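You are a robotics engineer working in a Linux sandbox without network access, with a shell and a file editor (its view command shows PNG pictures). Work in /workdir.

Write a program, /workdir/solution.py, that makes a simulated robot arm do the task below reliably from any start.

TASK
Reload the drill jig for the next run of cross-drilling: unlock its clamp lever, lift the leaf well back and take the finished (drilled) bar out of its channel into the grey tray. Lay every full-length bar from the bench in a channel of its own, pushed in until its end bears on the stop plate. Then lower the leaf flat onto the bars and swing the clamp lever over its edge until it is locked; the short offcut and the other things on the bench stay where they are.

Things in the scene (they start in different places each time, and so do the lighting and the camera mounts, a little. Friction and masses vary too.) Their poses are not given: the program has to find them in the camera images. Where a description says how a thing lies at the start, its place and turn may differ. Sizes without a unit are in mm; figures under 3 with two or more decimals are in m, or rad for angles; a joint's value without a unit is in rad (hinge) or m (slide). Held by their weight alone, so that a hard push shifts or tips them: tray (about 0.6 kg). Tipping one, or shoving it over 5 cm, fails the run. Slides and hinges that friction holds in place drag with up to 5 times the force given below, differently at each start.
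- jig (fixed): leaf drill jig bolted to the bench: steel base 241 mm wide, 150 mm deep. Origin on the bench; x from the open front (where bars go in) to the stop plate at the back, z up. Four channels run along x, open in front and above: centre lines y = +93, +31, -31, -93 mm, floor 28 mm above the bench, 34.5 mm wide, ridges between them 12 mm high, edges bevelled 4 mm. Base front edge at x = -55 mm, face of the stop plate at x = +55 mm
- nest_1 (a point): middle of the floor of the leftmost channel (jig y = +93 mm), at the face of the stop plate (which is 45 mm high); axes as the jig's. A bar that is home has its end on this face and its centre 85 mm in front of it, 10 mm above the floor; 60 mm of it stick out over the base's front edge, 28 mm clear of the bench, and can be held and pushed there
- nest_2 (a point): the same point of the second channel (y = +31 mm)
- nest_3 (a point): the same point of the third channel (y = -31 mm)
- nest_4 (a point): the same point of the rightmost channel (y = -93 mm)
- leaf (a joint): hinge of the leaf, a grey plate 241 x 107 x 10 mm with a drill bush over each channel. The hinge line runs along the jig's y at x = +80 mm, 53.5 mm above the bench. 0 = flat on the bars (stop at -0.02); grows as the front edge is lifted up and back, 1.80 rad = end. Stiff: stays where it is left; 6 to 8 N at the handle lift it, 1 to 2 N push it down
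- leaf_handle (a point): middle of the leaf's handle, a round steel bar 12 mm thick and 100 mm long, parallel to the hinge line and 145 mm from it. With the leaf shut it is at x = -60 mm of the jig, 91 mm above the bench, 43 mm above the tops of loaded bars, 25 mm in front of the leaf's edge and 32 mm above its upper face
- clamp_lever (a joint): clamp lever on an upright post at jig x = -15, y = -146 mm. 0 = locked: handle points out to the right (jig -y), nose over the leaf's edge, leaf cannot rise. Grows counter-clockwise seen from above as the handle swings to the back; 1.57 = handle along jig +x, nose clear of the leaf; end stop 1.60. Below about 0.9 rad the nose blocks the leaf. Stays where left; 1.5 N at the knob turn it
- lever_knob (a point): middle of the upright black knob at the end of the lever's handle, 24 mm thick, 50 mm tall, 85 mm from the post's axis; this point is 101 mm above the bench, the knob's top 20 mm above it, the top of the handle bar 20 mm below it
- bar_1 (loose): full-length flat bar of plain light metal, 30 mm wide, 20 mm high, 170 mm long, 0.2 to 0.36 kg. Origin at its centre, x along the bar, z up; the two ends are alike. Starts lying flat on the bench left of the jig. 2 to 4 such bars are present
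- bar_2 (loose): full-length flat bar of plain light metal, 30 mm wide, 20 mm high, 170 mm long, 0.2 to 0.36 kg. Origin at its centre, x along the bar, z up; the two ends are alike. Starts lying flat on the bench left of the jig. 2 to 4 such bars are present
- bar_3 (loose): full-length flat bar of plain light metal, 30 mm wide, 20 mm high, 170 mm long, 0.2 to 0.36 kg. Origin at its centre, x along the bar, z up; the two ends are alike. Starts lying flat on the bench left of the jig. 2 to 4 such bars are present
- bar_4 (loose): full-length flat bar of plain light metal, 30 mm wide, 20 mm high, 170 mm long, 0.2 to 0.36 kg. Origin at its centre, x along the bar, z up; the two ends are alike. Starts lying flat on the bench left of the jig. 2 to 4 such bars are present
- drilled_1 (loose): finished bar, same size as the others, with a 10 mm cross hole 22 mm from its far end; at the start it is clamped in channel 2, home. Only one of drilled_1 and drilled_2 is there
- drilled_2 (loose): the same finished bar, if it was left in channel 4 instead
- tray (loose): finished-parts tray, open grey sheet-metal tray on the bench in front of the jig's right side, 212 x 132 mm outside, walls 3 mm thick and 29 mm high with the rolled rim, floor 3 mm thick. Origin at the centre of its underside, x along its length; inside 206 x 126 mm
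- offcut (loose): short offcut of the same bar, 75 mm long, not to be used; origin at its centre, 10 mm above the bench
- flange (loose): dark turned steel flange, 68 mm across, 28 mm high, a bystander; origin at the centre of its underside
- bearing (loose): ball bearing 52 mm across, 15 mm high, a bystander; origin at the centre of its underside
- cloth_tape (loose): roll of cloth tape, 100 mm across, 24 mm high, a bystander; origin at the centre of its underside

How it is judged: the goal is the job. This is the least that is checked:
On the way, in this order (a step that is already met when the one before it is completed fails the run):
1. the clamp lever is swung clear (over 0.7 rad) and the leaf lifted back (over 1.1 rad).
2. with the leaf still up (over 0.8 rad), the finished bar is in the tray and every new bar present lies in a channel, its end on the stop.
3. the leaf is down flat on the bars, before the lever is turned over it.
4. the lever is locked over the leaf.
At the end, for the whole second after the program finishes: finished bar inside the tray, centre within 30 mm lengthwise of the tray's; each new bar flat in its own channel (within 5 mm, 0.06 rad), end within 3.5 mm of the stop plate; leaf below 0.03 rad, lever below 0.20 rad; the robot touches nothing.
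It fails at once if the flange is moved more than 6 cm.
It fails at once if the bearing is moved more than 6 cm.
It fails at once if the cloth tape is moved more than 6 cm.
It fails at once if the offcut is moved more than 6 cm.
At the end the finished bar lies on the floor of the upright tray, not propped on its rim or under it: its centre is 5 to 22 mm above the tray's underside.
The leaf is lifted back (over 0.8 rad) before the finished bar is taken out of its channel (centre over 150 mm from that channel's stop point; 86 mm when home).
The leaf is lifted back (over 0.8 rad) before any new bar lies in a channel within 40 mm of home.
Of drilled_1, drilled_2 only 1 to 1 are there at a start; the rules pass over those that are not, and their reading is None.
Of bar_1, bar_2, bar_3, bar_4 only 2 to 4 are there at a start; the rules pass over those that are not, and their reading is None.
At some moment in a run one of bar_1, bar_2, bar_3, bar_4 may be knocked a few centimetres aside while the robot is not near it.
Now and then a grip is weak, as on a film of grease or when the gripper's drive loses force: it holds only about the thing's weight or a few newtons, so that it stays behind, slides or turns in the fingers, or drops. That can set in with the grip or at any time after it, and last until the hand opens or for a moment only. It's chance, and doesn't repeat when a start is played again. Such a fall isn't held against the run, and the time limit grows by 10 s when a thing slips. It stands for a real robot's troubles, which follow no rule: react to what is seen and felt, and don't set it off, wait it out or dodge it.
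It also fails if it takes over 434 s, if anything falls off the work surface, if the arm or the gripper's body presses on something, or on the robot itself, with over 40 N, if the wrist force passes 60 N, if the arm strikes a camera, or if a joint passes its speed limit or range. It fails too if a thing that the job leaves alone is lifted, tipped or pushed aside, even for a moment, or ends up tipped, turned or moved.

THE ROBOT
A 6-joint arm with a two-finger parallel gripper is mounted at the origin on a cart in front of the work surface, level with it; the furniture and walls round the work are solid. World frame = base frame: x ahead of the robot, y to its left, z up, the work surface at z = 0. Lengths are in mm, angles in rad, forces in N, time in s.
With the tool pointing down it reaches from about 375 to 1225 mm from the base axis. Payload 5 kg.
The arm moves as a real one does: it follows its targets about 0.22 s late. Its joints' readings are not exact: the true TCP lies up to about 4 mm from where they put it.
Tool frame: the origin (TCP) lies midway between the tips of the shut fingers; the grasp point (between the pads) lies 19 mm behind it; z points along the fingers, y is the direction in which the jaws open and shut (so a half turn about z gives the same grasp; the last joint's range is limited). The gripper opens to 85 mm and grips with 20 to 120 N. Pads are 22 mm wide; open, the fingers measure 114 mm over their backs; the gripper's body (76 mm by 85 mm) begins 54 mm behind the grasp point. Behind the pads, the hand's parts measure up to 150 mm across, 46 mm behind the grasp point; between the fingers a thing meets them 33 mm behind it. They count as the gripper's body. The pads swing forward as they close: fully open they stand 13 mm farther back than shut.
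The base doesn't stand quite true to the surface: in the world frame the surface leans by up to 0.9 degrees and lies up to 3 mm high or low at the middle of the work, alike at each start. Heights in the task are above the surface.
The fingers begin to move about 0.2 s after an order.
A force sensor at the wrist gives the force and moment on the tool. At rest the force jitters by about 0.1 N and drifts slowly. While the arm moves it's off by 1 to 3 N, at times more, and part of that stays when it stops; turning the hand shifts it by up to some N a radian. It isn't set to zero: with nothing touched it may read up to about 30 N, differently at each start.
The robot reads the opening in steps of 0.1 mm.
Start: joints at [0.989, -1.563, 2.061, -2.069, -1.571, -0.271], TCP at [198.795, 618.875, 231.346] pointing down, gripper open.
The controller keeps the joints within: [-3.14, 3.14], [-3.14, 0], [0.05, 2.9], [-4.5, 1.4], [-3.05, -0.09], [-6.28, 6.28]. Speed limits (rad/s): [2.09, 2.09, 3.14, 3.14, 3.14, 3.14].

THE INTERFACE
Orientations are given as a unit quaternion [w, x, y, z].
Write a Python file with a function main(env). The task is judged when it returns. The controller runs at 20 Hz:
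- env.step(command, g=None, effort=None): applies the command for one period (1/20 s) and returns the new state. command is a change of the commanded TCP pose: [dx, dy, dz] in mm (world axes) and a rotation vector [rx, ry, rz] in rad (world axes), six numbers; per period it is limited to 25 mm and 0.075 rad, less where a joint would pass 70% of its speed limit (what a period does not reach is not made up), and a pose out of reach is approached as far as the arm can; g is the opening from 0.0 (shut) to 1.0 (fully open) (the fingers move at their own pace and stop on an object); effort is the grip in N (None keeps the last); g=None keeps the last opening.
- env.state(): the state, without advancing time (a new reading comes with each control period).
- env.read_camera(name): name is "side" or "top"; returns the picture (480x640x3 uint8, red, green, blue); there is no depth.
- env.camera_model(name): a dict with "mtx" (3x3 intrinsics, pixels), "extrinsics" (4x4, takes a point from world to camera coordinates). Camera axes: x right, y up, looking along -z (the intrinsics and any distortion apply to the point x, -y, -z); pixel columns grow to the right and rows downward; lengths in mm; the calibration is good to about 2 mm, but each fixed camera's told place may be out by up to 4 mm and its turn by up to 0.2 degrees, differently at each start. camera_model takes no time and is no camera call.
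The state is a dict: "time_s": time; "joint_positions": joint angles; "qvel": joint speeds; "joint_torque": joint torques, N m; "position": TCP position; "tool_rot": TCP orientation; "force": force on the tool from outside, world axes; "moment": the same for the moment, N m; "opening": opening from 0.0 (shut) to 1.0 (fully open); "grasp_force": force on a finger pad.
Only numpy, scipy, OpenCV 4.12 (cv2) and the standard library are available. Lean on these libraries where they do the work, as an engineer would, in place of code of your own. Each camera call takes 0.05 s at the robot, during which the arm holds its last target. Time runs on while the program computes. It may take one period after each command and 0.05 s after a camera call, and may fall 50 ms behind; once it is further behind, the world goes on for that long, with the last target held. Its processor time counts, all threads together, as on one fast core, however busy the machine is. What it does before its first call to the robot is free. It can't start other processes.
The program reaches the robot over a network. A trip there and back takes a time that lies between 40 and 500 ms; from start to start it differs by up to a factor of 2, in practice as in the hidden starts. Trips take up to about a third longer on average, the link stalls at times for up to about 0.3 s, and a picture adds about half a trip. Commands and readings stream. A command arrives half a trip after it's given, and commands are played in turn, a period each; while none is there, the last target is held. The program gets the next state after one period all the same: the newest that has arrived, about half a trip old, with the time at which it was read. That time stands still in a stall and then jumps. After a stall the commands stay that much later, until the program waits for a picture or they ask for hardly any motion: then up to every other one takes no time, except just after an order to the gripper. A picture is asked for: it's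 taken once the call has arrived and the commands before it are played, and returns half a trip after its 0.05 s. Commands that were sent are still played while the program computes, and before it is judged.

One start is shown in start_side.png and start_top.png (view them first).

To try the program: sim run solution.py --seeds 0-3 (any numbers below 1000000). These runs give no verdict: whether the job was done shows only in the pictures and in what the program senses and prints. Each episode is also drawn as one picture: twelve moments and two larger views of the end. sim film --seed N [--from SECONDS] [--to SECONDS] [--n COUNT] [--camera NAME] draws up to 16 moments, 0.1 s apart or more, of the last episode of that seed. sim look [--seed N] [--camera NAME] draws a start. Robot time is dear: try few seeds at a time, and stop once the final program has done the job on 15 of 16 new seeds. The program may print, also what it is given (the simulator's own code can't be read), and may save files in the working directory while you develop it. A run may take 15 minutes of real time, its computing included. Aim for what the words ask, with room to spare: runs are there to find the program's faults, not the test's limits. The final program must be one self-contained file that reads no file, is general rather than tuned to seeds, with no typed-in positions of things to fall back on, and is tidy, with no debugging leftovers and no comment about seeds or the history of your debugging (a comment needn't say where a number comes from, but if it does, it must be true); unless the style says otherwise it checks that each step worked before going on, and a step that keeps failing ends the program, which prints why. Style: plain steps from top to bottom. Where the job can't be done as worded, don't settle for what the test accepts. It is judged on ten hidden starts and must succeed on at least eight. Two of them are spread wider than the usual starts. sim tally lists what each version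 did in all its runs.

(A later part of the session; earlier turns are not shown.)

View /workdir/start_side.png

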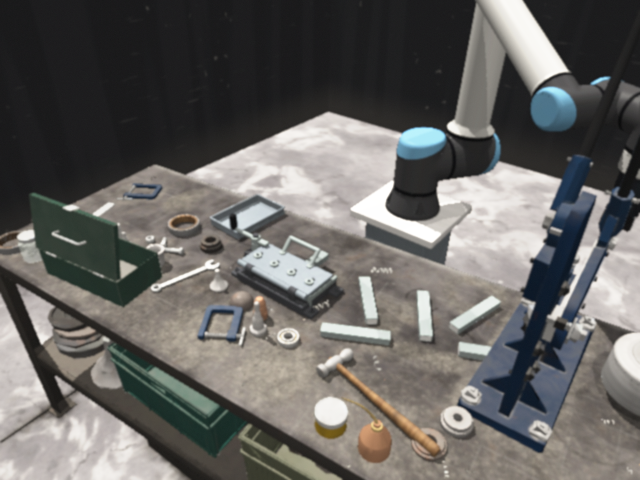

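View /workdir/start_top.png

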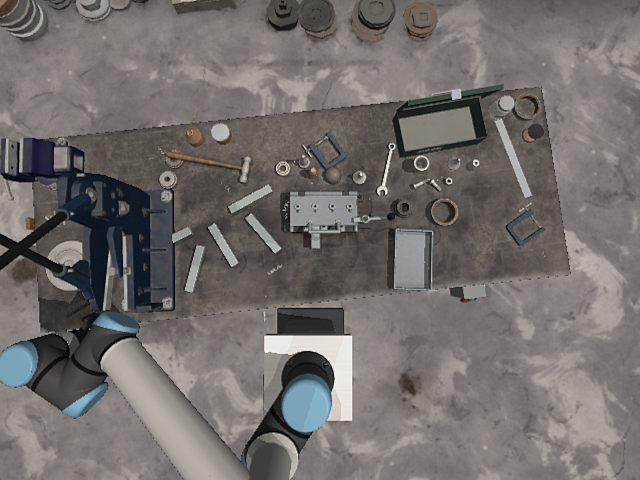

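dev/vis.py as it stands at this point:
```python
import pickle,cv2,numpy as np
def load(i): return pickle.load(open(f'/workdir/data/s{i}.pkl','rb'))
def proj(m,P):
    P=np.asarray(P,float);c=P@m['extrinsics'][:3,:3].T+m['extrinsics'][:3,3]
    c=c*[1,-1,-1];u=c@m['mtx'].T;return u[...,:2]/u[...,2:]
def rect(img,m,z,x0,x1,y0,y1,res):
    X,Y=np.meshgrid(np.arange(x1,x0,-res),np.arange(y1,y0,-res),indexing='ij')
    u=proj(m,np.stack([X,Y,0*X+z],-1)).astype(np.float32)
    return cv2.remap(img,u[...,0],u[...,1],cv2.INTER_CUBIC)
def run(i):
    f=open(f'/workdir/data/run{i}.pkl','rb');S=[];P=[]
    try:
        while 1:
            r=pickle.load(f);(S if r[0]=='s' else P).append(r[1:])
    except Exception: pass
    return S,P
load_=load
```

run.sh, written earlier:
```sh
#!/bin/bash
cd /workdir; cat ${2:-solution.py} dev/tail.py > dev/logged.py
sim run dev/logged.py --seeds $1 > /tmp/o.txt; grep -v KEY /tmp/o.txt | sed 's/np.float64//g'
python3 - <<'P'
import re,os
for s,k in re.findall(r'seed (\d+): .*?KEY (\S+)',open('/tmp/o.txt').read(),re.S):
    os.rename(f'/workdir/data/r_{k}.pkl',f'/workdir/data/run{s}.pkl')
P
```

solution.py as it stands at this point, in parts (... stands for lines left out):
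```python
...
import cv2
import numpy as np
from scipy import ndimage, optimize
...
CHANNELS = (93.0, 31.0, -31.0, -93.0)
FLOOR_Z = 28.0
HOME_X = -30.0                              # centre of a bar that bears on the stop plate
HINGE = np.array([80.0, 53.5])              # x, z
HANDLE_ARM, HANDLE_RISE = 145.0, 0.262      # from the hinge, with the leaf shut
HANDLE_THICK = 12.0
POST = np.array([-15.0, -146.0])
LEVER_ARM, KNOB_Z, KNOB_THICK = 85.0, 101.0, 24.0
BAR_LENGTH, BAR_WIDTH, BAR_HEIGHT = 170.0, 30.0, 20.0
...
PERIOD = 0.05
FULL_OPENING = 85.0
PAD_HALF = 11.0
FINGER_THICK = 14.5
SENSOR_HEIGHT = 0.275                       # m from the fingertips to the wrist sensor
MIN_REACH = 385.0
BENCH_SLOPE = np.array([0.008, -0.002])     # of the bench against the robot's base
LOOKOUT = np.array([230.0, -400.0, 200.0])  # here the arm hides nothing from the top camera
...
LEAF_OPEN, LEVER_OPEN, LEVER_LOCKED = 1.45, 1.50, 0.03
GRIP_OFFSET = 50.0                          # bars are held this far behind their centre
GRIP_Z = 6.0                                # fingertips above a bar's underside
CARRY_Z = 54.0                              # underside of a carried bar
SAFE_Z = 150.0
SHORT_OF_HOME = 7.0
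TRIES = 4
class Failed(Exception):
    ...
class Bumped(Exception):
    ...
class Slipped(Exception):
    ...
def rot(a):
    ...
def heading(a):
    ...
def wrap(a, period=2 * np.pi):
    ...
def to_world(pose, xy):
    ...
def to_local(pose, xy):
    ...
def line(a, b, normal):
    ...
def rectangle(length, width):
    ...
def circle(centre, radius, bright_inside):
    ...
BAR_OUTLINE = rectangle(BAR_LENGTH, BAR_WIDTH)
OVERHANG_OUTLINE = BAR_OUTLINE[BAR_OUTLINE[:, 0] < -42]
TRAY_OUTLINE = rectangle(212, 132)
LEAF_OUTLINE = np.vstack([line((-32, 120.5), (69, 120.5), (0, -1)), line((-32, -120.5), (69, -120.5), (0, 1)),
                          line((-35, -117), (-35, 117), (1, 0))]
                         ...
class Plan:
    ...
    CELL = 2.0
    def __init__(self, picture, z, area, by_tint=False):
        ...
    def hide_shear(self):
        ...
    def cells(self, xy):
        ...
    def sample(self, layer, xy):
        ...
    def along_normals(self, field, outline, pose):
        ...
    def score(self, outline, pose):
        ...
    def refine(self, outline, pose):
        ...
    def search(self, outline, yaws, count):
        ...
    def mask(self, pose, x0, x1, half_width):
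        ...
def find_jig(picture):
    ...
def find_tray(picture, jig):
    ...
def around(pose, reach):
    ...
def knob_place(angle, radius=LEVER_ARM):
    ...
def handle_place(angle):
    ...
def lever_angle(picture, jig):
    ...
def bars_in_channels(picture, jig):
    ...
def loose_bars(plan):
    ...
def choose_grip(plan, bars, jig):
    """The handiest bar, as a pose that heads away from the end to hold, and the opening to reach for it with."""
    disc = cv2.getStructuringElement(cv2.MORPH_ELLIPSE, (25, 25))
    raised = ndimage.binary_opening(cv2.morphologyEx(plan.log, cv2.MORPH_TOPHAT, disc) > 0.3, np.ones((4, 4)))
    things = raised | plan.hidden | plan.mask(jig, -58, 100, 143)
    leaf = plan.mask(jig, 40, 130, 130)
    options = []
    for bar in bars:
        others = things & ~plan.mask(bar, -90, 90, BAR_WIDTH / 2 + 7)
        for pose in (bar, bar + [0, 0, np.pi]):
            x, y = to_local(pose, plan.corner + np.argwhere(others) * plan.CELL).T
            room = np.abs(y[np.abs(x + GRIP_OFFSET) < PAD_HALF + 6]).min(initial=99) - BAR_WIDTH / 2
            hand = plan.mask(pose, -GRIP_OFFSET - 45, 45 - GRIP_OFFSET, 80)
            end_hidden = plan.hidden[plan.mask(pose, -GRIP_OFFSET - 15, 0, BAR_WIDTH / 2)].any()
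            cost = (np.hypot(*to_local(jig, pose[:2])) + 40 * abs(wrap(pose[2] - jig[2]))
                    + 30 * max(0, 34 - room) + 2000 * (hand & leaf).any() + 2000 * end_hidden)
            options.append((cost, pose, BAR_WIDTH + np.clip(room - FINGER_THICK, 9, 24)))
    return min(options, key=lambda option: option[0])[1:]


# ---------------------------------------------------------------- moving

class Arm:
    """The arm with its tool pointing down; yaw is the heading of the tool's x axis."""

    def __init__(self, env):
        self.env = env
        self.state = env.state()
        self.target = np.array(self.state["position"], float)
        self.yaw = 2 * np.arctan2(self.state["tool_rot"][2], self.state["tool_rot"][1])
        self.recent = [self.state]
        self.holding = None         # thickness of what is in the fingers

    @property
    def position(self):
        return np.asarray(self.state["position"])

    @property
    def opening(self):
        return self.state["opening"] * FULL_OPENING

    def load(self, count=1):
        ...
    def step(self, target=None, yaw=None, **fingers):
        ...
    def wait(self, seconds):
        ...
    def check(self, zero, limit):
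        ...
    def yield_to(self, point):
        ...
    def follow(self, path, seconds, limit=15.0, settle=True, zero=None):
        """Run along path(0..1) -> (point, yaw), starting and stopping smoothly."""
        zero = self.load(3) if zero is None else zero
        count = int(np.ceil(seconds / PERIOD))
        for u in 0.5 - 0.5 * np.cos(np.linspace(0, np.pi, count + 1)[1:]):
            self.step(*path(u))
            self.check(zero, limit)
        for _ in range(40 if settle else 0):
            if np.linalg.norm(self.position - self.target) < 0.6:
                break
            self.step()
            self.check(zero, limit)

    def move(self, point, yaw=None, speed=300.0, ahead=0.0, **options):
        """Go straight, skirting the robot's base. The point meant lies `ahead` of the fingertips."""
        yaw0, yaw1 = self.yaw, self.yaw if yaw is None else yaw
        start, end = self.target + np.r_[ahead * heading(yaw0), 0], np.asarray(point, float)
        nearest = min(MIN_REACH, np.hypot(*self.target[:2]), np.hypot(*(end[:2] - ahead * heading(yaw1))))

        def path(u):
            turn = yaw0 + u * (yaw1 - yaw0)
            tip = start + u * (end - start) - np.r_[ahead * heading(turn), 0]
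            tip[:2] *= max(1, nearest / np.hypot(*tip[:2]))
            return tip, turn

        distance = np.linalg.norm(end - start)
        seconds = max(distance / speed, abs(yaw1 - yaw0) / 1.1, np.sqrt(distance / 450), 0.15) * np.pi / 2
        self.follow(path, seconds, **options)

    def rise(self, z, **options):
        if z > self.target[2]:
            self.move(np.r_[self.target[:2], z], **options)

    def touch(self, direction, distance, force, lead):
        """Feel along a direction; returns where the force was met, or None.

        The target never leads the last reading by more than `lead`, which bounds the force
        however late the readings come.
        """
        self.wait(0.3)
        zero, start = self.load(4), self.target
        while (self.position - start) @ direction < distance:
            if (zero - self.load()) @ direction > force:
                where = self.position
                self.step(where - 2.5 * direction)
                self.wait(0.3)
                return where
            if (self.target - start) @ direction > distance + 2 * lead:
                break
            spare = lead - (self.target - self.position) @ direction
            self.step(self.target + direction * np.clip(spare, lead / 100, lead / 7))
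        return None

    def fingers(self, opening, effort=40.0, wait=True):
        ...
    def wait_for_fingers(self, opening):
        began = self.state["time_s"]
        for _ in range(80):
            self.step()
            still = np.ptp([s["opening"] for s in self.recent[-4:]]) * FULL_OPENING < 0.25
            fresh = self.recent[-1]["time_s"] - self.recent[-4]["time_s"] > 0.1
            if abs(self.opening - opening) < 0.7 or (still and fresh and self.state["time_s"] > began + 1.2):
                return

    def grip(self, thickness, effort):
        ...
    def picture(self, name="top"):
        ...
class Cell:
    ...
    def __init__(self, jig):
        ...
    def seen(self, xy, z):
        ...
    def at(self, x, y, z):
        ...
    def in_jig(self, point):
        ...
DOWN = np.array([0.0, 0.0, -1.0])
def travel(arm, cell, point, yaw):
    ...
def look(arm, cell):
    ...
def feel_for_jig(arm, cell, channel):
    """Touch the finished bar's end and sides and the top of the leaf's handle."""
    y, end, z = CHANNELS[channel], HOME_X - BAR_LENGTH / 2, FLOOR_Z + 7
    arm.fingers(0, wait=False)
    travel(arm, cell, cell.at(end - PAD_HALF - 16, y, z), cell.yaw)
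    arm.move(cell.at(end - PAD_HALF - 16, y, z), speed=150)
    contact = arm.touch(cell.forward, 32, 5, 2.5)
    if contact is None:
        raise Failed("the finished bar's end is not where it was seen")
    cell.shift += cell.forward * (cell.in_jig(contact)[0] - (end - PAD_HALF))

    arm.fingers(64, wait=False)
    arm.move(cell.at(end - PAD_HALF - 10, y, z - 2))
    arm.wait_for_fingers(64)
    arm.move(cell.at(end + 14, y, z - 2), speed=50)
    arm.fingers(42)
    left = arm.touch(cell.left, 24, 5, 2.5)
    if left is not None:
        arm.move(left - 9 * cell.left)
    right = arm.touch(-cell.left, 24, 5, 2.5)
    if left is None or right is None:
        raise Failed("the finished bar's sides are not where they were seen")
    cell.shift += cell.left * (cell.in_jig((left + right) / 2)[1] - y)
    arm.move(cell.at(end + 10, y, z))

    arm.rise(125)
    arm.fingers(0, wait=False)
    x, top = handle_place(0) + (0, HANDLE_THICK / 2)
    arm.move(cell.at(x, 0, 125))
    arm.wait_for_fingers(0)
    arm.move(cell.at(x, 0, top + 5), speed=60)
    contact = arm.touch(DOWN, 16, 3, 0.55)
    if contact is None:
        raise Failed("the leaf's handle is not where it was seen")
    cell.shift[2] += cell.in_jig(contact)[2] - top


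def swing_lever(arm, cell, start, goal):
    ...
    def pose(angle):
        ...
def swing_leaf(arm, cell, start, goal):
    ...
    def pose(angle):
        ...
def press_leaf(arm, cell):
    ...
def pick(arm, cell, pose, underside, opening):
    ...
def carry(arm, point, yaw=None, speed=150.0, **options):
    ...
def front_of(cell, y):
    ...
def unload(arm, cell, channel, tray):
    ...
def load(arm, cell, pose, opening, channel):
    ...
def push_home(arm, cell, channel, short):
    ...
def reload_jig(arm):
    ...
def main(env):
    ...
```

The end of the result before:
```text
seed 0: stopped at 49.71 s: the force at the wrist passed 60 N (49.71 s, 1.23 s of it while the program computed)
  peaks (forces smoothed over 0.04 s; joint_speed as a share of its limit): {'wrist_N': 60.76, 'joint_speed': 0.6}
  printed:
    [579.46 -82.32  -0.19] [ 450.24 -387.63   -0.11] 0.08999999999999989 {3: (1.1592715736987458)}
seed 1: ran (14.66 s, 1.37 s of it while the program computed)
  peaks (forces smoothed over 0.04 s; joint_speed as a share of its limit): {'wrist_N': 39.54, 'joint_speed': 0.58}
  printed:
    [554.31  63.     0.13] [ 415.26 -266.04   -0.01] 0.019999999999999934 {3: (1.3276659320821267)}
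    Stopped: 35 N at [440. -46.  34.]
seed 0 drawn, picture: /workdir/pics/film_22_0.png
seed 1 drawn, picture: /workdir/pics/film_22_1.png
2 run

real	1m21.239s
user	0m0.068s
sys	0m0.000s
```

```bash
cd /workdir; cat > dev/show.py <<'E'
import sys;sys.path[:0]=['dev','.']
from vis import *
np.set_printoptions(precision=1,suppress=True,linewidth=220)
S,P=run(sys.argv[1]);t0,t1,k=float(sys.argv[2]),float(sys.argv[3]),int(sys.argv[4])
for st,c,kw,r in [x for x in S if t0<=x[3]['time_s']<=t1][::k]:
    print('%.2f'%r['time_s'],'>'.join(st[1:-1][:3]),c[:3],r['position'],'F',r['force'],'M',' '.join('%.2f'%m for m in r['moment']),'o %.1f g %.0f'%(r['opening']*85,r['grasp_force']))
E
python3 dev/show.py 0 8 50 8; python3 dev/show.py 0 49 50 1; python3 dev/show.py 1 10 15 3
```

View /workdir/pics/film_22_0.png

```text
8.03 feel_for_jig:442>move:344>follow:327 [ 422.2 -146.2   33.9] [ 418.3 -138.4   34.8] F [ 4.4  3.5 -8.9] M 0.04 -0.09 -0.02 o 0.0 g 0
8.43 feel_for_jig:443>touch:356>wait:300 [ 422.2 -146.2   33.9] [ 418.3 -138.4   34.8] F [ 4.3  3.5 -8.9] M 0.04 -0.10 -0.03 o 0.0 g 0
8.79 feel_for_jig:443>touch:367 [ 422.3 -146.2   33.9] [ 418.3 -138.4   34.8] F [ 4.4  3.6 -9. ] M 0.04 -0.10 -0.02 o 0.0 g 0
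9.23 feel_for_jig:443>touch:367 [ 422.5 -146.2   33.9] [ 418.3 -138.4   34.8] F [ 4.2  3.6 -8.9] M 0.05 -0.09 -0.03 o 0.0 g 0
9.64 feel_for_jig:443>touch:367 [ 422.7 -146.3   33.9] [ 418.5 -138.4   34.8] F [ 4.6  3.3 -8.9] M 0.04 -0.09 -0.02 o 0.0 g 0
10.03 feel_for_jig:443>touch:367 [ 422.9 -146.3   33.9] [ 418.7 -138.5   34.8] F [ 4.3  3.4 -9.1] M 0.03 -0.09 -0.02 o 0.0 g 0
10.43 feel_for_jig:443>touch:367 [ 423.1 -146.4   33.9] [ 418.9 -138.5   34.8] F [ 4.4  3.2 -8.8] M 0.03 -0.09 -0.02 o 0.0 g 0
10.78 feel_for_jig:443>touch:367 [ 423.3 -146.4   33.9] [ 419.1 -138.5   34.8] F [ 4.3  3.4 -8.7] M 0.04 -0.10 -0.02 o 0.0 g 0
11.23 feel_for_jig:443>touch:367 [ 423.5 -146.4   33.9] [ 419.3 -138.6   34.8] F [ 4.3  3.5 -8.9] M 0.03 -0.10 -0.02 o 0.0 g 0
11.63 feel_for_jig:443>touch:367 [ 423.7 -146.5   33.9] [ 419.5 -138.6   34.8] F [ 4.   3.3 -8.7] M 0.04 -0.09 -0.02 o 0.0 g 0
12.05 feel_for_jig:443>touch:367 [ 423.9 -146.5   33.9] [ 419.7 -138.7   34.8] F [ 4.2  3.4 -9.1] M 0.04 -0.11 -0.03 o 0.0 g 0
12.44 feel_for_jig:443>touch:367 [ 424.  -146.5   33.9] [ 419.9 -138.7   34.8] F [ 4.1  3.7 -8.9] M 0.04 -0.08 -0.02 o 0.0 g 0
12.78 feel_for_jig:443>touch:367 [ 424.2 -146.6   33.9] [ 420.  -138.7   34.8] F [ 4.2  3.6 -8.9] M 0.04 -0.09 -0.03 o 0.0 g 0
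13.22 feel_for_jig:443>touch:367 [ 424.4 -146.6   33.9] [ 420.3 -138.8   34.8] F [ 4.3  3.4 -8.8] M 0.04 -0.10 -0.03 o 0.0 g 0
13.65 feel_for_jig:443>touch:367 [ 424.6 -146.7   33.9] [ 420.5 -138.8   34.8] F [ 4.2  3.6 -9. ] M 0.04 -0.09 -0.02 o 0.0 g 0
14.01 feel_for_jig:443>touch:367 [ 424.8 -146.7   33.9] [ 420.6 -138.9   34.8] F [ 4.1  3.6 -8.8] M 0.04 -0.08 -0.02 o 0.0 g 0
14.44 feel_for_jig:443>touch:367 [ 425.  -146.7   33.9] [ 420.9 -138.9   34.8] F [ 4.2  3.5 -9. ] M 0.03 -0.08 -0.02 o 0.0 g 0
14.83 feel_for_jig:443>touch:367 [ 425.2 -146.8   33.9] [ 421.1 -138.9   34.8] F [ 3.9  3.4 -9. ] M 0.03 -0.09 -0.02 o 0.0 g 0
15.24 feel_for_jig:443>touch:367 [ 425.4 -146.8   33.9] [ 421.2 -139.    34.8] F [ 4.2  3.5 -8.9] M 0.03 -0.08 -0.02 o 0.0 g 0
15.57 feel_for_jig:443>touch:367 [ 425.6 -146.9   33.9] [ 421.4 -139.    34.8] F [ 4.1  3.3 -8.9] M 0.03 -0.08 -0.01 o 0.0 g 0
16.02 feel_for_jig:443>touch:367 [ 425.8 -146.9   33.9] [ 421.6 -139.    34.8] F [ 4.2  3.3 -8.9] M 0.04 -0.09 -0.02 o 0.0 g 0
16.40 feel_for_jig:443>touch:367 [ 426.  -146.9   33.9] [ 421.8 -139.1   34.8] F [ 3.9  3.4 -9. ] M 0.03 -0.09 -0.02 o 0.0 g 0
16.81 feel_for_jig:443>touch:367 [ 426.2 -147.    33.9] [ 422.  -139.1   34.8] F [ 4.   3.7 -9.1] M 0.04 -0.09 -0.02 o 0.0 g 0
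17.24 feel_for_jig:443>touch:367 [ 426.4 -147.    33.9] [ 422.2 -139.2   34.8] F [ 4.2  3.5 -8.9] M 0.04 -0.09 -0.02 o 0.0 g 0
17.65 feel_for_jig:443>touch:367 [ 426.6 -147.    33.9] [ 422.4 -139.2   34.8] F [ 4.   3.2 -9.4] M 0.03 -0.09 -0.02 o 0.0 g 0
18.03 feel_for_jig:443>touch:367 [ 426.8 -147.1   33.9] [ 422.6 -139.2   34.8] F [ 4.1  3.4 -9. ] M 0.03 -0.08 -0.02 o 0.0 g 0
18.38 feel_for_jig:443>touch:367 [ 427.  -147.1   33.9] [ 422.8 -139.3   34.8] F [ 4.   3.4 -9. ] M 0.03 -0.09 -0.02 o 0.0 g 0
18.83 feel_for_jig:443>touch:367 [ 427.2 -147.2   33.9] [ 423.  -139.3   34.8] F [ 4.   3.5 -9. ] M 0.04 -0.09 -0.02 o 0.0 g 0
19.25 feel_for_jig:443>touch:367 [ 427.4 -147.2   33.9] [ 423.2 -139.4   34.8] F [ 4.2  3.4 -9. ] M 0.03 -0.10 -0.03 o 0.0 g 0
19.64 feel_for_jig:443>touch:367 [ 427.6 -147.2   33.9] [ 423.4 -139.4   34.8] F [ 4.2  3.6 -9. ] M 0.03 -0.09 -0.02 o 0.0 g 0
20.02 feel_for_jig:443>touch:367 [ 427.8 -147.3   33.9] [ 423.6 -139.4   34.8] F [ 4.2  3.5 -9. ] M 0.04 -0.09 -0.02 o 0.0 g 0
20.45 feel_for_jig:443>touch:367 [ 428.  -147.3   33.9] [ 423.8 -139.5   34.8] F [ 4.3  3.4 -9. ] M 0.03 -0.10 -0.02 o 0.0 g 0
20.78 feel_for_jig:443>touch:367 [ 428.2 -147.4   33.9] [ 424.  -139.5   34.8] F [ 4.3  3.4 -9. ] M 0.04 -0.10 -0.02 o 0.0 g 0
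21.21 feel_for_jig:443>touch:367 [ 428.4 -147.4   33.9] [ 424.2 -139.5   34.8] F [ 4.2  3.4 -8.9] M 0.04 -0.10 -0.02 o 0.0 g 0
21.58 feel_for_jig:443>touch:367 [ 428.6 -147.4   33.9] [ 424.4 -139.6   34.8] F [ 4.2  3.7 -9.1] M 0.04 -0.09 -0.02 o 0.0 g 0
22.03 feel_for_jig:443>touch:367 [ 428.8 -147.5   33.9] [ 424.6 -139.6   34.8] F [ 4.4  3.7 -8.8] M 0.04 -0.10 -0.01 o 0.0 g 0
22.43 feel_for_jig:443>touch:367 [ 429.  -147.5   33.9] [ 424.8 -139.7   34.8] F [ 4.5  3.8 -8.8] M 0.05 -0.09 -0.02 o 0.0 g 0
22.76 feel_for_jig:443>touch:367 [ 429.2 -147.6   33.9] [ 424.9 -139.7   34.8] F [ 4.1  3.8 -8.9] M 0.05 -0.09 -0.02 o 0.0 g 0
23.19 feel_for_jig:443>touch:367 [ 429.3 -147.6   33.9] [ 425.1 -139.7   34.8] F [ 4.2  3.6 -8.9] M 0.05 -0.09 -0.02 o 0.0 g 0
23.65 feel_for_jig:443>touch:367 [ 429.5 -147.6   33.9] [ 425.4 -139.8   34.8] F [ 4.1  3.4 -9. ] M 0.04 -0.08 -0.02 o 0.0 g 0
24.03 feel_for_jig:443>touch:367 [ 429.7 -147.7   33.9] [ 425.6 -139.8   34.8] F [ 4.2  3.4 -9.2] M 0.03 -0.09 -0.02 o 0.0 g 0
24.43 feel_for_jig:443>touch:367 [ 429.9 -147.7   33.9] [ 425.7 -139.8   34.8] F [ 4.4  3.4 -9. ] M 0.04 -0.09 -0.02 o 0.0 g 0
24.81 feel_for_jig:443>touch:367 [ 430.1 -147.7   33.9] [ 425.9 -139.9   34.8] F [ 4.   3.6 -8.9] M 0.05 -0.09 -0.02 o 0.0 g 0
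25.24 feel_for_jig:443>touch:367 [ 430.3 -147.8   33.9] [ 426.1 -139.9   34.8] F [ 4.2  3.3 -8.9] M 0.04 -0.08 -0.01 o 0.0 g 0
25.59 feel_for_jig:443>touch:367 [ 430.5 -147.8   33.9] [ 426.3 -140.    34.8] F [ 4.3  3.5 -8.8] M 0.04 -0.08 -0.02 o 0.0 g 0
26.05 feel_for_jig:443>touch:367 [ 430.7 -147.9   33.9] [ 426.5 -140.    34.8] F [ 4.1  3.5 -8.7] M 0.04 -0.09 -0.02 o 0.0 g 0
26.39 feel_for_jig:443>touch:367 [ 430.9 -147.9   33.9] [ 426.7 -140.    34.8] F [ 4.2  3.4 -8.7] M 0.03 -0.09 -0.02 o 0.0 g 0
26.83 feel_for_jig:443>touch:367 [ 431.1 -147.9   33.9] [ 426.9 -140.1   34.8] F [ 4.   3.2 -8.8] M 0.03 -0.08 -0.02 o 0.0 g 0
27.24 feel_for_jig:443>touch:367 [ 431.3 -148.    33.9] [ 427.1 -140.1   34.8] F [ 4.   3.5 -8.9] M 0.04 -0.09 -0.02 o 0.0 g 0
27.65 feel_for_jig:443>touch:367 [ 431.5 -148.    33.9] [ 427.3 -140.2   34.8] F [ 4.1  3.3 -8.9] M 0.03 -0.09 -0.02 o 0.0 g 0
28.04 feel_for_jig:443>touch:367 [ 431.7 -148.1   33.9] [ 427.5 -140.2   34.8] F [ 4.   3.3 -8.8] M 0.04 -0.09 -0.02 o 0.0 g 0
28.42 feel_for_jig:443>touch:367 [ 431.9 -148.1   33.9] [ 427.7 -140.2   34.8] F [ 3.8  3.5 -8.7] M 0.04 -0.09 -0.02 o 0.0 g 0
28.80 feel_for_jig:443>touch:367 [ 432.1 -148.1   33.9] [ 427.9 -140.3   34.8] F [ 4.3  3.5 -8.9] M 0.04 -0.09 -0.02 o 0.0 g 0
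29.23 feel_for_jig:443>touch:367 [ 432.3 -148.2   33.9] [ 428.1 -140.3   34.8] F [ 3.9  3.2 -9.1] M 0.04 -0.09 -0.02 o 0.0 g 0
29.63 feel_for_jig:443>touch:367 [ 432.5 -148.2   33.9] [ 428.3 -140.4   34.8] F [ 4.   3.4 -9.2] M 0.03 -0.09 -0.02 o 0.0 g 0
30.02 feel_for_jig:443>touch:367 [ 432.7 -148.2   33.9] [ 428.5 -140.4   34.8] F [ 4.1  3.7 -8.9] M 0.04 -0.08 -0.02 o 0.0 g 0
30.45 feel_for_jig:443>touch:367 [ 432.9 -148.3   33.9] [ 428.7 -140.4   34.8] F [ 4.3  3.5 -9.1] M 0.04 -0.10 -0.02 o 0.0 g 0
30.83 feel_for_jig:443>touch:367 [ 433.1 -148.3   33.9] [ 428.9 -140.5   34.8] F [ 4.4  3.6 -8.9] M 0.04 -0.09 -0.02 o 0.0 g 0
31.20 feel_for_jig:443>touch:367 [ 433.3 -148.4   33.9] [ 429.1 -140.5   34.8] F [ 4.4  3.5 -8.8] M 0.03 -0.10 -0.02 o 0.0 g 0
31.58 feel_for_jig:443>touch:367 [ 433.5 -148.4   33.9] [ 429.3 -140.5   34.8] F [ 4.3  3.5 -8.9] M 0.04 -0.09 -0.02 o 0.0 g 0
32.01 feel_for_jig:443>touch:367 [ 433.7 -148.4   33.9] [ 429.5 -140.6   34.8] F [ 4.2  3.5 -8.7] M 0.04 -0.10 -0.03 o 0.0 g 0
32.44 feel_for_jig:443>touch:367 [ 433.9 -148.5   33.9] [ 429.7 -140.6   34.8] F [ 4.3  3.5 -8.7] M 0.04 -0.09 -0.02 o 0.0 g 0
32.83 feel_for_jig:443>touch:367 [ 434.1 -148.5   33.9] [ 429.9 -140.7   34.8] F [ 4.2  3.4 -8.7] M 0.05 -0.09 -0.02 o 0.0 g 0
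33.24 feel_for_jig:443>touch:367 [ 434.3 -148.6   33.9] [ 430.1 -140.7   34.8] F [ 4.4  3.5 -8.7] M 0.03 -0.09 -0.02 o 0.0 g 0
33.65 feel_for_jig:443>touch:367 [ 434.5 -148.6   33.9] [ 430.3 -140.7   34.8] F [ 4.3  3.6 -8.6] M 0.04 -0.09 -0.02 o 0.0 g 0
34.05 feel_for_jig:443>touch:367 [ 434.6 -148.6   33.9] [ 430.5 -140.8   34.8] F [ 4.1  3.5 -8.6] M 0.04 -0.09 -0.02 o 0.0 g 0
34.39 feel_for_jig:443>touch:367 [ 434.8 -148.7   33.9] [ 430.6 -140.8   34.8] F [ 4.1  3.4 -8.7] M 0.03 -0.10 -0.02 o 0.0 g 0
34.83 feel_for_jig:443>touch:367 [ 435.  -148.7   33.9] [ 430.8 -140.9   34.8] F [ 4.3  3.5 -8.4] M 0.04 -0.09 -0.02 o 0.0 g 0
35.21 feel_for_jig:443>touch:367 [ 435.2 -148.7   33.9] [ 431.1 -140.9   34.8] F [ 4.2  3.6 -8.7] M 0.04 -0.10 -0.02 o 0.0 g 0
35.58 feel_for_jig:443>touch:367 [ 435.4 -148.8   33.9] [ 431.2 -140.9   34.8] F [ 4.3  3.3 -8.6] M 0.04 -0.08 -0.02 o 0.0 g 0
36.04 feel_for_jig:443>touch:367 [ 435.6 -148.8   33.9] [ 431.5 -141.    34.8] F [ 4.1  3.4 -8.5] M 0.04 -0.09 -0.02 o 0.0 g 0
36.34 feel_for_jig:443>touch:367 [ 435.8 -148.9   33.9] [ 431.6 -141.    34.8] F [ 4.2  3.4 -8.7] M 0.03 -0.09 -0.02 o 0.0 g 0
36.83 feel_for_jig:443>touch:367 [ 436.  -148.9   33.9] [ 431.8 -141.    34.8] F [ 4.   3.5 -8.6] M 0.03 -0.09 -0.02 o 0.0 g 0
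37.25 feel_for_jig:443>touch:367 [ 436.2 -148.9   33.9] [ 432.1 -141.1   34.8] F [ 4.2  3.3 -8.7] M 0.02 -0.10 -0.02 o 0.0 g 0
37.64 feel_for_jig:443>touch:367 [ 436.4 -149.    33.9] [ 432.2 -141.1   34.8] F [ 4.2  3.2 -8.7] M 0.03 -0.10 -0.02 o 0.0 g 0
38.02 feel_for_jig:443>touch:367 [ 436.6 -149.    33.9] [ 432.4 -141.2   34.8] F [ 3.9  3.3 -8.5] M 0.03 -0.08 -0.02 o 0.0 g 0
38.45 feel_for_jig:443>touch:367 [ 436.8 -149.1   33.9] [ 432.6 -141.2   34.8] F [ 4.3  3.3 -8.7] M 0.03 -0.10 -0.02 o 0.0 g 0
38.81 feel_for_jig:443>touch:367 [ 437.  -149.1   33.9] [ 432.8 -141.2   34.8] F [ 3.6  3.5 -8.2] M 0.09 0.10 -0.02 o 0.0 g 0
39.20 feel_for_jig:443>touch:367 [ 437.2 -149.1   33.9] [ 433.  -141.3   34.8] F [ 3.5  3.7 -8.3] M 0.09 0.10 -0.02 o 0.0 g 0
39.58 feel_for_jig:443>touch:367 [ 437.4 -149.2   33.9] [ 433.2 -141.3   34.8] F [ 3.8  3.8 -8.3] M 0.09 0.09 -0.02 o 0.0 g 0
40.00 feel_for_jig:443>touch:367 [ 437.6 -149.2   33.9] [ 433.3 -141.3   34.7] F [ 2.1  4.1 -7. ] M 0.13 0.52 -0.02 o 0.0 g 1
40.45 feel_for_jig:443>touch:367 [ 437.8 -149.2   33.9] [ 433.3 -141.3   34.7] F [-0.7  4.3 -5.5] M 0.21 1.26 -0.03 o 0.0 g 2
40.79 feel_for_jig:443>touch:362>wait:300 [ 430.9 -140.8   34.7] [ 433.4 -141.3   34.6] F [-2.6  4.6 -4.4] M 0.28 1.80 -0.02 o 0.0 g 3
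41.24 feel_for_jig:449>move:344>follow:327 [ 422.2 -146.2   31.9] [ 427.8 -134.    35.5] F [ 4.6  3.4 -9. ] M 0.05 -0.09 -0.02 o 0.0 g 0
41.63 feel_for_jig:449>move:344>follow:327 [ 422.2 -146.2   31.9] [ 422.1 -136.1   34. ] F [ 4.   3.4 -9.1] M 0.03 -0.06 -0.02 o 31.9 g 0
41.99 feel_for_jig:449>move:344>follow:327 [ 422.2 -146.2   31.9] [ 418.5 -138.3   32.9] F [ 4.5  3.5 -8.9] M 0.04 -0.09 -0.03 o 64.0 g 0
42.44 feel_for_jig:449>move:344>follow:327 [ 422.2 -146.2   31.9] [ 418.3 -138.4   32.8] F [ 4.5  3.3 -8.9] M 0.03 -0.10 -0.02 o 64.0 g 0
42.79 feel_for_jig:449>move:344>follow:327 [ 422.2 -146.2   31.9] [ 418.3 -138.4   32.8] F [ 4.6  3.3 -9.1] M 0.03 -0.10 -0.02 o 64.0 g 0
43.24 feel_for_jig:451>move:344>follow:322 [ 422.4 -146.2   31.9] [ 418.3 -138.4   32.8] F [ 4.4  3.4 -9.1] M 0.03 -0.09 -0.02 o 64.0 g 0
43.63 feel_for_jig:451>move:344>follow:322 [ 434.5 -148.6   32. ] [ 418.3 -138.4   32.8] F [ 4.4  3.3 -9. ] M 0.04 -0.09 -0.02 o 64.0 g 0
43.94 feel_for_jig:451>move:344>follow:322 [ 452.4 -152.1   32.2] [ 421.4 -139.    32.9] F [ 4.1  3.5 -8.9] M 0.03 -0.07 -0.03 o 64.0 g 0
44.41 feel_for_jig:451>move:344>follow:327 [ 456.5 -152.9   32.2] [ 437.7 -142.2   33. ] F [ 3.3  3.9 -9.7] M 0.04 -0.08 -0.02 o 64.0 g 0
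44.81 feel_for_jig:451>move:344>follow:327 [ 456.5 -152.9   32.2] [ 450.8 -144.8   33.1] F [ 4.3  3.6 -9.3] M 0.03 -0.11 -0.02 o 64.0 g 0
45.23 feel_for_jig:451>move:344>follow:327 [ 456.5 -152.9   32.2] [ 452.6 -145.1   33.1] F [ 4.4  3.1 -9.1] M 0.03 -0.09 -0.03 o 64.0 g 0
45.56 feel_for_jig:451>move:344>follow:327 [ 456.5 -152.9   32.2] [ 452.7 -145.1   33.1] F [ 4.2  3.2 -9.2] M 0.02 -0.09 -0.02 o 64.0 g 0
46.03 feel_for_jig:451>move:344>follow:327 [ 456.5 -152.9   32.2] [ 452.6 -145.1   33.1] F [ 4.2  3.1 -9.2] M 0.03 -0.09 -0.02 o 64.0 g 0
46.41 feel_for_jig:452>fingers:374>wait_for_fingers:379 [ 456.5 -152.9   32.2] [ 452.7 -145.1   33.1] F [ 4.2  3.3 -9.2] M 0.03 -0.09 -0.02 o 64.0 g 0
46.85 feel_for_jig:452>fingers:374>wait_for_fingers:379 [ 456.5 -152.9   32.2] [ 452.7 -145.1   33.1] F [ 4.3  3.2 -9.2] M 0.03 -0.09 -0.03 o 64.0 g 0
47.25 feel_for_jig:453>touch:356>wait:300 [ 456.5 -152.9   32.2] [ 452.6 -145.2   33.1] F [ 3.8  3.1 -8.9] M -0.06 0.01 -0.03 o 42.0 g 0
47.65 feel_for_jig:453>touch:367 [ 457.  -150.8   32.2] [ 452.6 -145.2   33.1] F [ 3.8  3.  -8.8] M -0.07 0.01 -0.03 o 42.0 g 0
48.05 feel_for_jig:453>touch:367 [ 457.5 -148.    32.2] [ 452.8 -144.3   33.1] F [ 4.2  3.2 -9.1] M -0.06 0.04 -0.04 o 42.0 g 0
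48.42 feel_for_jig:453>touch:367 [ 458.1 -145.2   32.2] [ 453. -142.   33.] F [-3.5 -1.7 -6.7] M -1.47 2.17 -0.22 o 42.0 g 3
48.84 feel_for_jig:455>move:344>follow:322 [ 452.4 -145.1   33. ] [ 453.3 -140.5   33.4] F [-18.8 -24.1  -1.9] M -7.96 6.45 -0.62 o 42.1 g 16
49.22 feel_for_jig:455>move:344>follow:323 [ 454.1 -140.9   32.8] [ 451.2 -139.6   35.5] F [ 13.9 -26.4 -14.6] M -8.42 -2.89 0.09 o 42.1 g 13
49.03 feel_for_jig:455>move:344>follow:323 [ 454.1 -140.9   32.8] [ 452.5 -139.9   34.5] F [ 12.3 -30.8 -18.3] M -9.33 -2.13 0.04 o 42.1 g 15
49.10 feel_for_jig:455>move:344>follow:323 [ 454.1 -140.9   32.8] [ 452.1 -139.9   35.2] F [ 15.  -28.4 -15.7] M -8.73 -3.04 0.10 o 42.1 g 14
49.15 feel_for_jig:455>move:344>follow:323 [ 454.1 -140.9   32.8] [ 451.6 -139.8   35.4] F [ 14.1 -27.2 -14.6] M -8.54 -2.93 0.09 o 42.1 g 14
49.20 feel_for_jig:455>move:344>follow:323 [ 454.1 -140.9   32.8] [ 451.3 -139.7   35.5] F [ 13.8 -26.7 -14.6] M -8.48 -2.90 0.09 o 42.1 g 13
49.22 feel_for_jig:455>move:344>follow:323 [ 454.1 -140.9   32.8] [ 451.2 -139.6   35.5] F [ 13.9 -26.4 -14.6] M -8.42 -2.89 0.09 o 42.1 g 13
49.27 feel_for_jig:455>move:344>follow:323 [ 454.1 -140.9   32.8] [ 450.9 -139.6   35.6] F [ 13.5 -24.7 -14.5] M -7.94 -2.75 0.08 o 42.1 g 13
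49.32 feel_for_jig:455>move:344>follow:323 [ 454.1 -140.9   32.8] [ 450.5 -139.8   35.5] F [ 12.1 -19.5 -11.9] M -6.54 -2.21 0.05 o 42.1 g 10
49.38 feel_for_jig:455>move:344>follow:323 [ 454.1 -140.9   32.8] [ 449.8 -140.1   35.2] F [  8.5 -10.4  -9.6] M -3.88 -1.17 -0.00 o 42.1 g 6
49.42 feel_for_jig:455>move:344>follow:323 [ 454.1 -140.9   32.8] [ 449.2 -140.2   34.7] F [ 5.7 -7.  -9.8] M -2.74 -0.55 -0.03 o 42.1 g 4
49.48 feel_for_jig:455>move:344>follow:323 [ 454.1 -140.9   32.8] [ 449.3 -139.6   34.6] F [  1.6 -16.7  -7.6] M -5.61 0.73 -0.17 o 42.1 g 10
10.04 feel_for_jig:443>touch:367 [437.3 -46.6  34.2] [435.  -46.9  34.2] F [-0.4 -5.4 -2.1] M -0.02 0.05 -0.09 o 0.0 g 0
10.18 feel_for_jig:443>touch:367 [437.8 -46.5  34.2] [435.5 -46.9  34.2] F [-0.5 -5.1 -1.9] M -0.03 0.05 -0.08 o 0.0 g 0
10.36 feel_for_jig:443>touch:367 [438.4 -46.5  34.2] [436.1 -46.8  34.2] F [-0.4 -5.3 -2.2] M -0.03 0.05 -0.09 o 0.0 g 0
10.48 feel_for_jig:443>touch:367 [438.8 -46.4  34.2] [436.5 -46.7  34.2] F [-0.3 -5.3 -2. ] M -0.02 0.04 -0.09 o 0.0 g 0
10.66 feel_for_jig:443>touch:367 [439.4 -46.3  34.2] [437.1 -46.6  34.2] F [-0.5 -5.2 -2.1] M -0.03 0.06 -0.09 o 0.0 g 0
10.80 feel_for_jig:443>touch:367 [440.  -46.3  34.2] [437.7 -46.6  34.2] F [-0.6 -5.1 -2.3] M -0.03 0.04 -0.09 o 0.0 g 0
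10.95 feel_for_jig:443>touch:367 [440.6 -46.2  34.2] [438.3 -46.5  34.2] F [-0.2 -4.9 -2.1] M -0.02 0.05 -0.08 o 0.0 g 0
11.08 feel_for_jig:443>touch:367 [441.2 -46.1  34.2] [438.9 -46.4  34.2] F [-0.6 -5.  -1.9] M -0.03 0.05 -0.09 o 0.0 g 0
11.22 feel_for_jig:443>touch:367 [441.7 -46.   34.2] [439.4 -46.3  34.2] F [-0.4 -5.2 -2.4] M -0.02 0.06 -0.09 o 0.0 g 0
11.35 feel_for_jig:443>touch:367 [442.2 -46.   34.2] [439.8 -46.3  34.2] F [-1.1 -5.1 -1.7] M -0.05 0.30 -0.09 o 0.0 g 0
11.57 feel_for_jig:443>touch:367 [442.6 -45.9  34.2] [440.2 -46.1  34. ] F [-10.8  -7.5   3.7] M -0.61 2.92 -0.09 o 0.0 g 5
11.72 feel_for_jig:443>touch:362>wait:300 [437.8 -46.5  34. ] [440.4 -46.   33.8] F [-18.3  -9.3   8.9] M -1.03 5.03 -0.09 o 0.0 g 9
11.86 feel_for_jig:443>touch:362>wait:300 [437.8 -46.5  34. ] [440.5 -46.   33.7] F [-26.8 -10.2  16.5] M -1.33 7.30 -0.08 o 0.0 g 13
11.91 feel_for_jig:449>move:344>follow:322 [437.1 -46.6  33.8] [440.5 -46.   33.6] F [-29.4 -10.5  19. ] M -1.43 8.03 -0.08 o 0.0 g 15
12.15 feel_for_jig:449>move:344>follow:322 [431.1 -47.5  32.4] [439.6 -46.2  34. ] F [-0.3 -5.3 -2.5] M -0.04 0.05 -0.09 o 0.0 g 0
12.28 feel_for_jig:449>move:344>follow:323 [441.2 -46.   32.9] [438.5 -46.4  34. ] F [-0.6 -5.1 -2.3] M -0.02 0.06 -0.09 o 0.0 g 0
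12.46 feel_for_jig:449>move:344>follow:323 [441.2 -46.   32.9] [437.8 -46.5  34. ] F [-0.5 -5.2 -1.9] M -0.02 0.04 -0.09 o 0.0 g 0
12.58 feel_for_jig:449>move:344>follow:323 [441.2 -46.   32.9] [436.6 -46.7  33.7] F [-0.1 -4.7 -2. ] M -0.02 0.02 -0.09 o 10.8 g 0
12.77 feel_for_jig:449>move:344>follow:323 [441.2 -46.   32.9] [436.3 -46.6  33. ] F [-1.3 -5.6 -1.5] M -0.02 0.06 -0.08 o 38.1 g 0
12.88 feel_for_jig:449>move:344>follow:323 [441.2 -46.   32.9] [439.  -46.3  32.9] F [-0.1 -5.1 -2.4] M -0.02 0.03 -0.09 o 54.1 g 0
```

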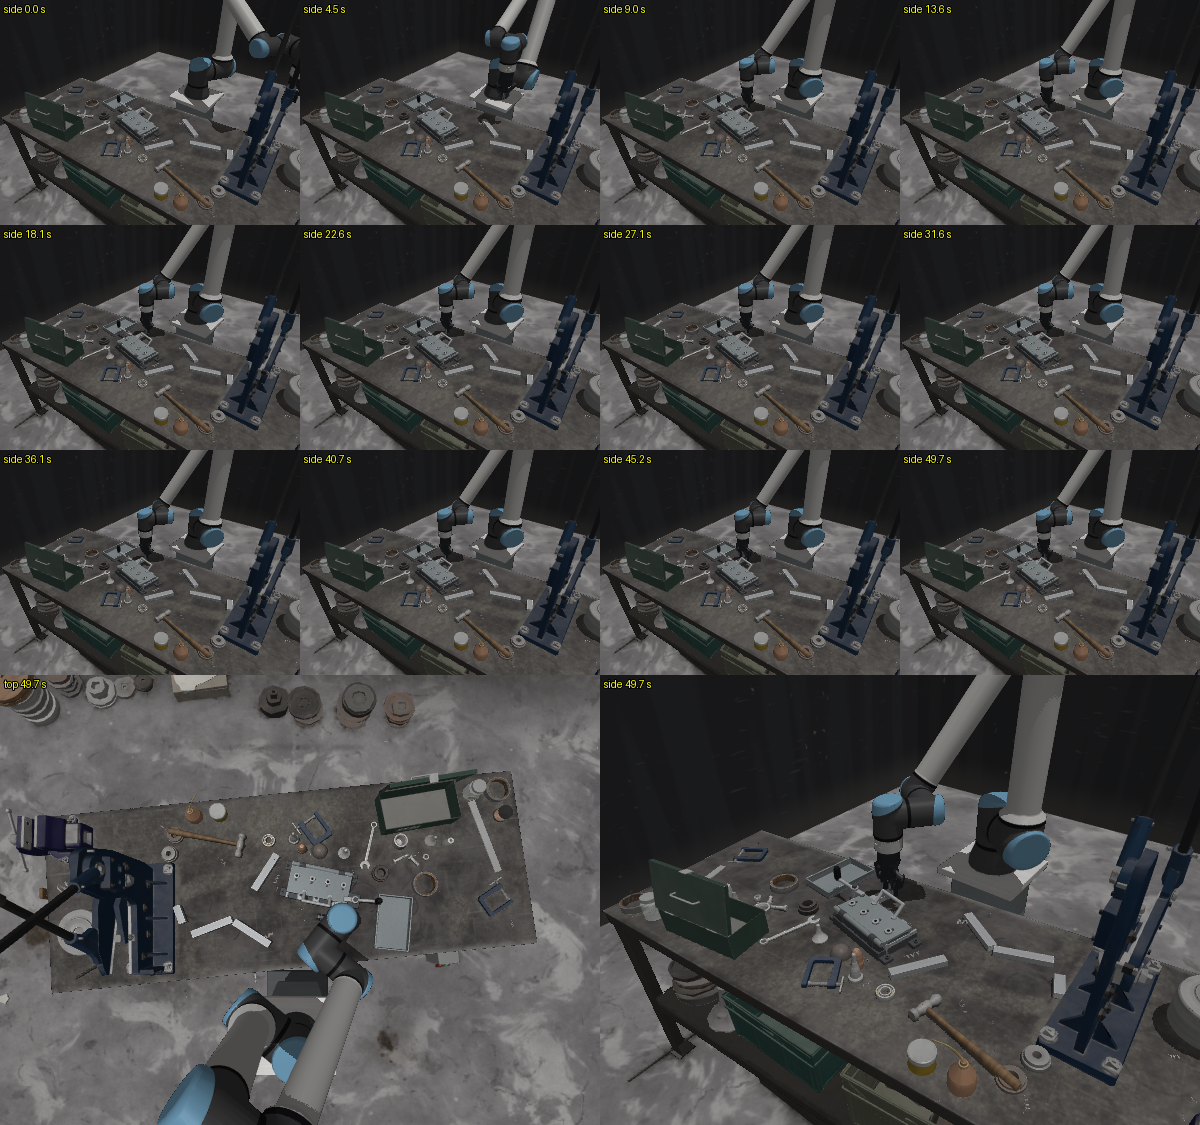

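```bash
cd /workdir; python3 - <<'E'
s=open('solution.py').read()
s=s.replace('''        for _ in range(40 if settle else 0):
            if np.linalg.norm(self.position - self.target) < 0.6:
                break
            self.step()
            self.check(zero, limit)
''','''        if settle:
            self.settle(zero, limit)

    def settle(self, zero, limit):
        """Wait for the arm to arrive, and make up any motion that the controller has cut off."""
        began = self.state["time_s"]
        while np.linalg.norm(self.position - self.target) > 0.6:
            self.step()
            self.check(zero, limit)
            if self.state["time_s"] > began + 1.5 and self.steady("position", 0.1):
                if np.linalg.norm(self.load(3) - zero) < 4:
                    goal, yaw = self.target, self.yaw
                    self.target, self.yaw = self.position, yaw + wrap(self.measured_yaw - yaw)
                    self.move(goal, yaw, speed=40, settle=False)
                    self.wait(0.8)
                return

    def steady(self, name, within):
        """Whether a reading has stood still, as opposed to the link."""
        last = self.recent[-5:]
        return last[-1]["time_s"] > last[0]["time_s"] + 0.15 and np.ptp([s[name] for s in last], axis=0).max() < within
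''')
s=s.replace('''        self.yaw = 2 * np.arctan2(self.state["tool_rot"][2], self.state["tool_rot"][1])
''','''        self.yaw = wrap(self.measured_yaw)
''')
s=s.replace('''    @property
    def opening(self):''','''    @property
    def measured_yaw(self):
        return 2 * np.arctan2(self.state["tool_rot"][2], self.state["tool_rot"][1])

    @property
    def opening(self):''')
s=s.replace('''        distance = np.linalg.norm(end - start)
        seconds = max(distance / speed, abs(yaw1 - yaw0) / 1.1, np.sqrt(distance / 450), 0.15) * np.pi / 2
''','''        tips = np.array([path(u)[0] for u in np.linspace(0, 1, 21)])
        distance = 20 * np.linalg.norm(np.diff(tips, axis=0), axis=1).max()
        seconds = max(distance / speed, abs(yaw1 - yaw0) / 1.0, np.sqrt(distance / 600), 0.15) * np.pi / 2
''')
s=s.replace("speed=450","speed=380")
s=s.replace('''            still = np.ptp([s["opening"] for s in self.recent[-4:]]) * FULL_OPENING < 0.25
            fresh = self.recent[-1]["time_s"] - self.recent[-4]["time_s"] > 0.1
            if abs(self.opening - opening) < 0.7 or (still and fresh and self.state["time_s"] > began + 1.2):
''','''            if abs(self.opening - opening) < 0.7 or (self.state["time_s"] > began + 1.2 and self.steady("opening", 0.003)):
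''')
s=s.replace('''                self.step(where - 2.5 * direction)
                self.wait(0.3)
                return where
''','''                self.step(where - 3 * direction)
                self.settle(zero, np.inf)
                return where
''')
s=s.replace("cell.forward, 32, 5, 2.5","cell.forward, 30, 3, 1.5").replace("24, 5, 2.5","24, 3, 2.0").replace("PAD_HALF - 16","PAD_HALF - 14")
open('solution.py','w').write(s)
E
dev/run.sh 0-1
```

```text
seed 0: stopped at 66.67 s: the force at the wrist passed 60 N (66.67 s, 1.38 s of it while the program computed)
  peaks (forces smoothed over 0.04 s; joint_speed as a share of its limit): {'wrist_N': 60.07, 'joint_speed': 0.46}
  printed:
    [579.46 -82.32  -0.19] [ 450.24 -387.63   -0.11] 0.08999999999999989 {3: (1.1592715736987458)}
    shift [-6.08  0.25 -3.5 ] 44.8583
seed 1: stopped at 67.99 s: the force at the wrist passed 60 N (67.99 s, 1.3 s of it while the program computed)
  peaks (forces smoothed over 0.04 s; joint_speed as a share of its limit): {'wrist_N': 60.53, 'joint_speed': 0.45}
  printed:
    [554.31  63.     0.13] [ 415.26 -266.04   -0.01] 0.019999999999999934 {3: (1.3276659320821267)}
    shift [-1.22 -4.02 -4.07] 45.9
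seed 0 drawn, picture: /workdir/pics/film_24_0.png
seed 1 drawn, picture: /workdir/pics/film_24_1.png
2 run
```

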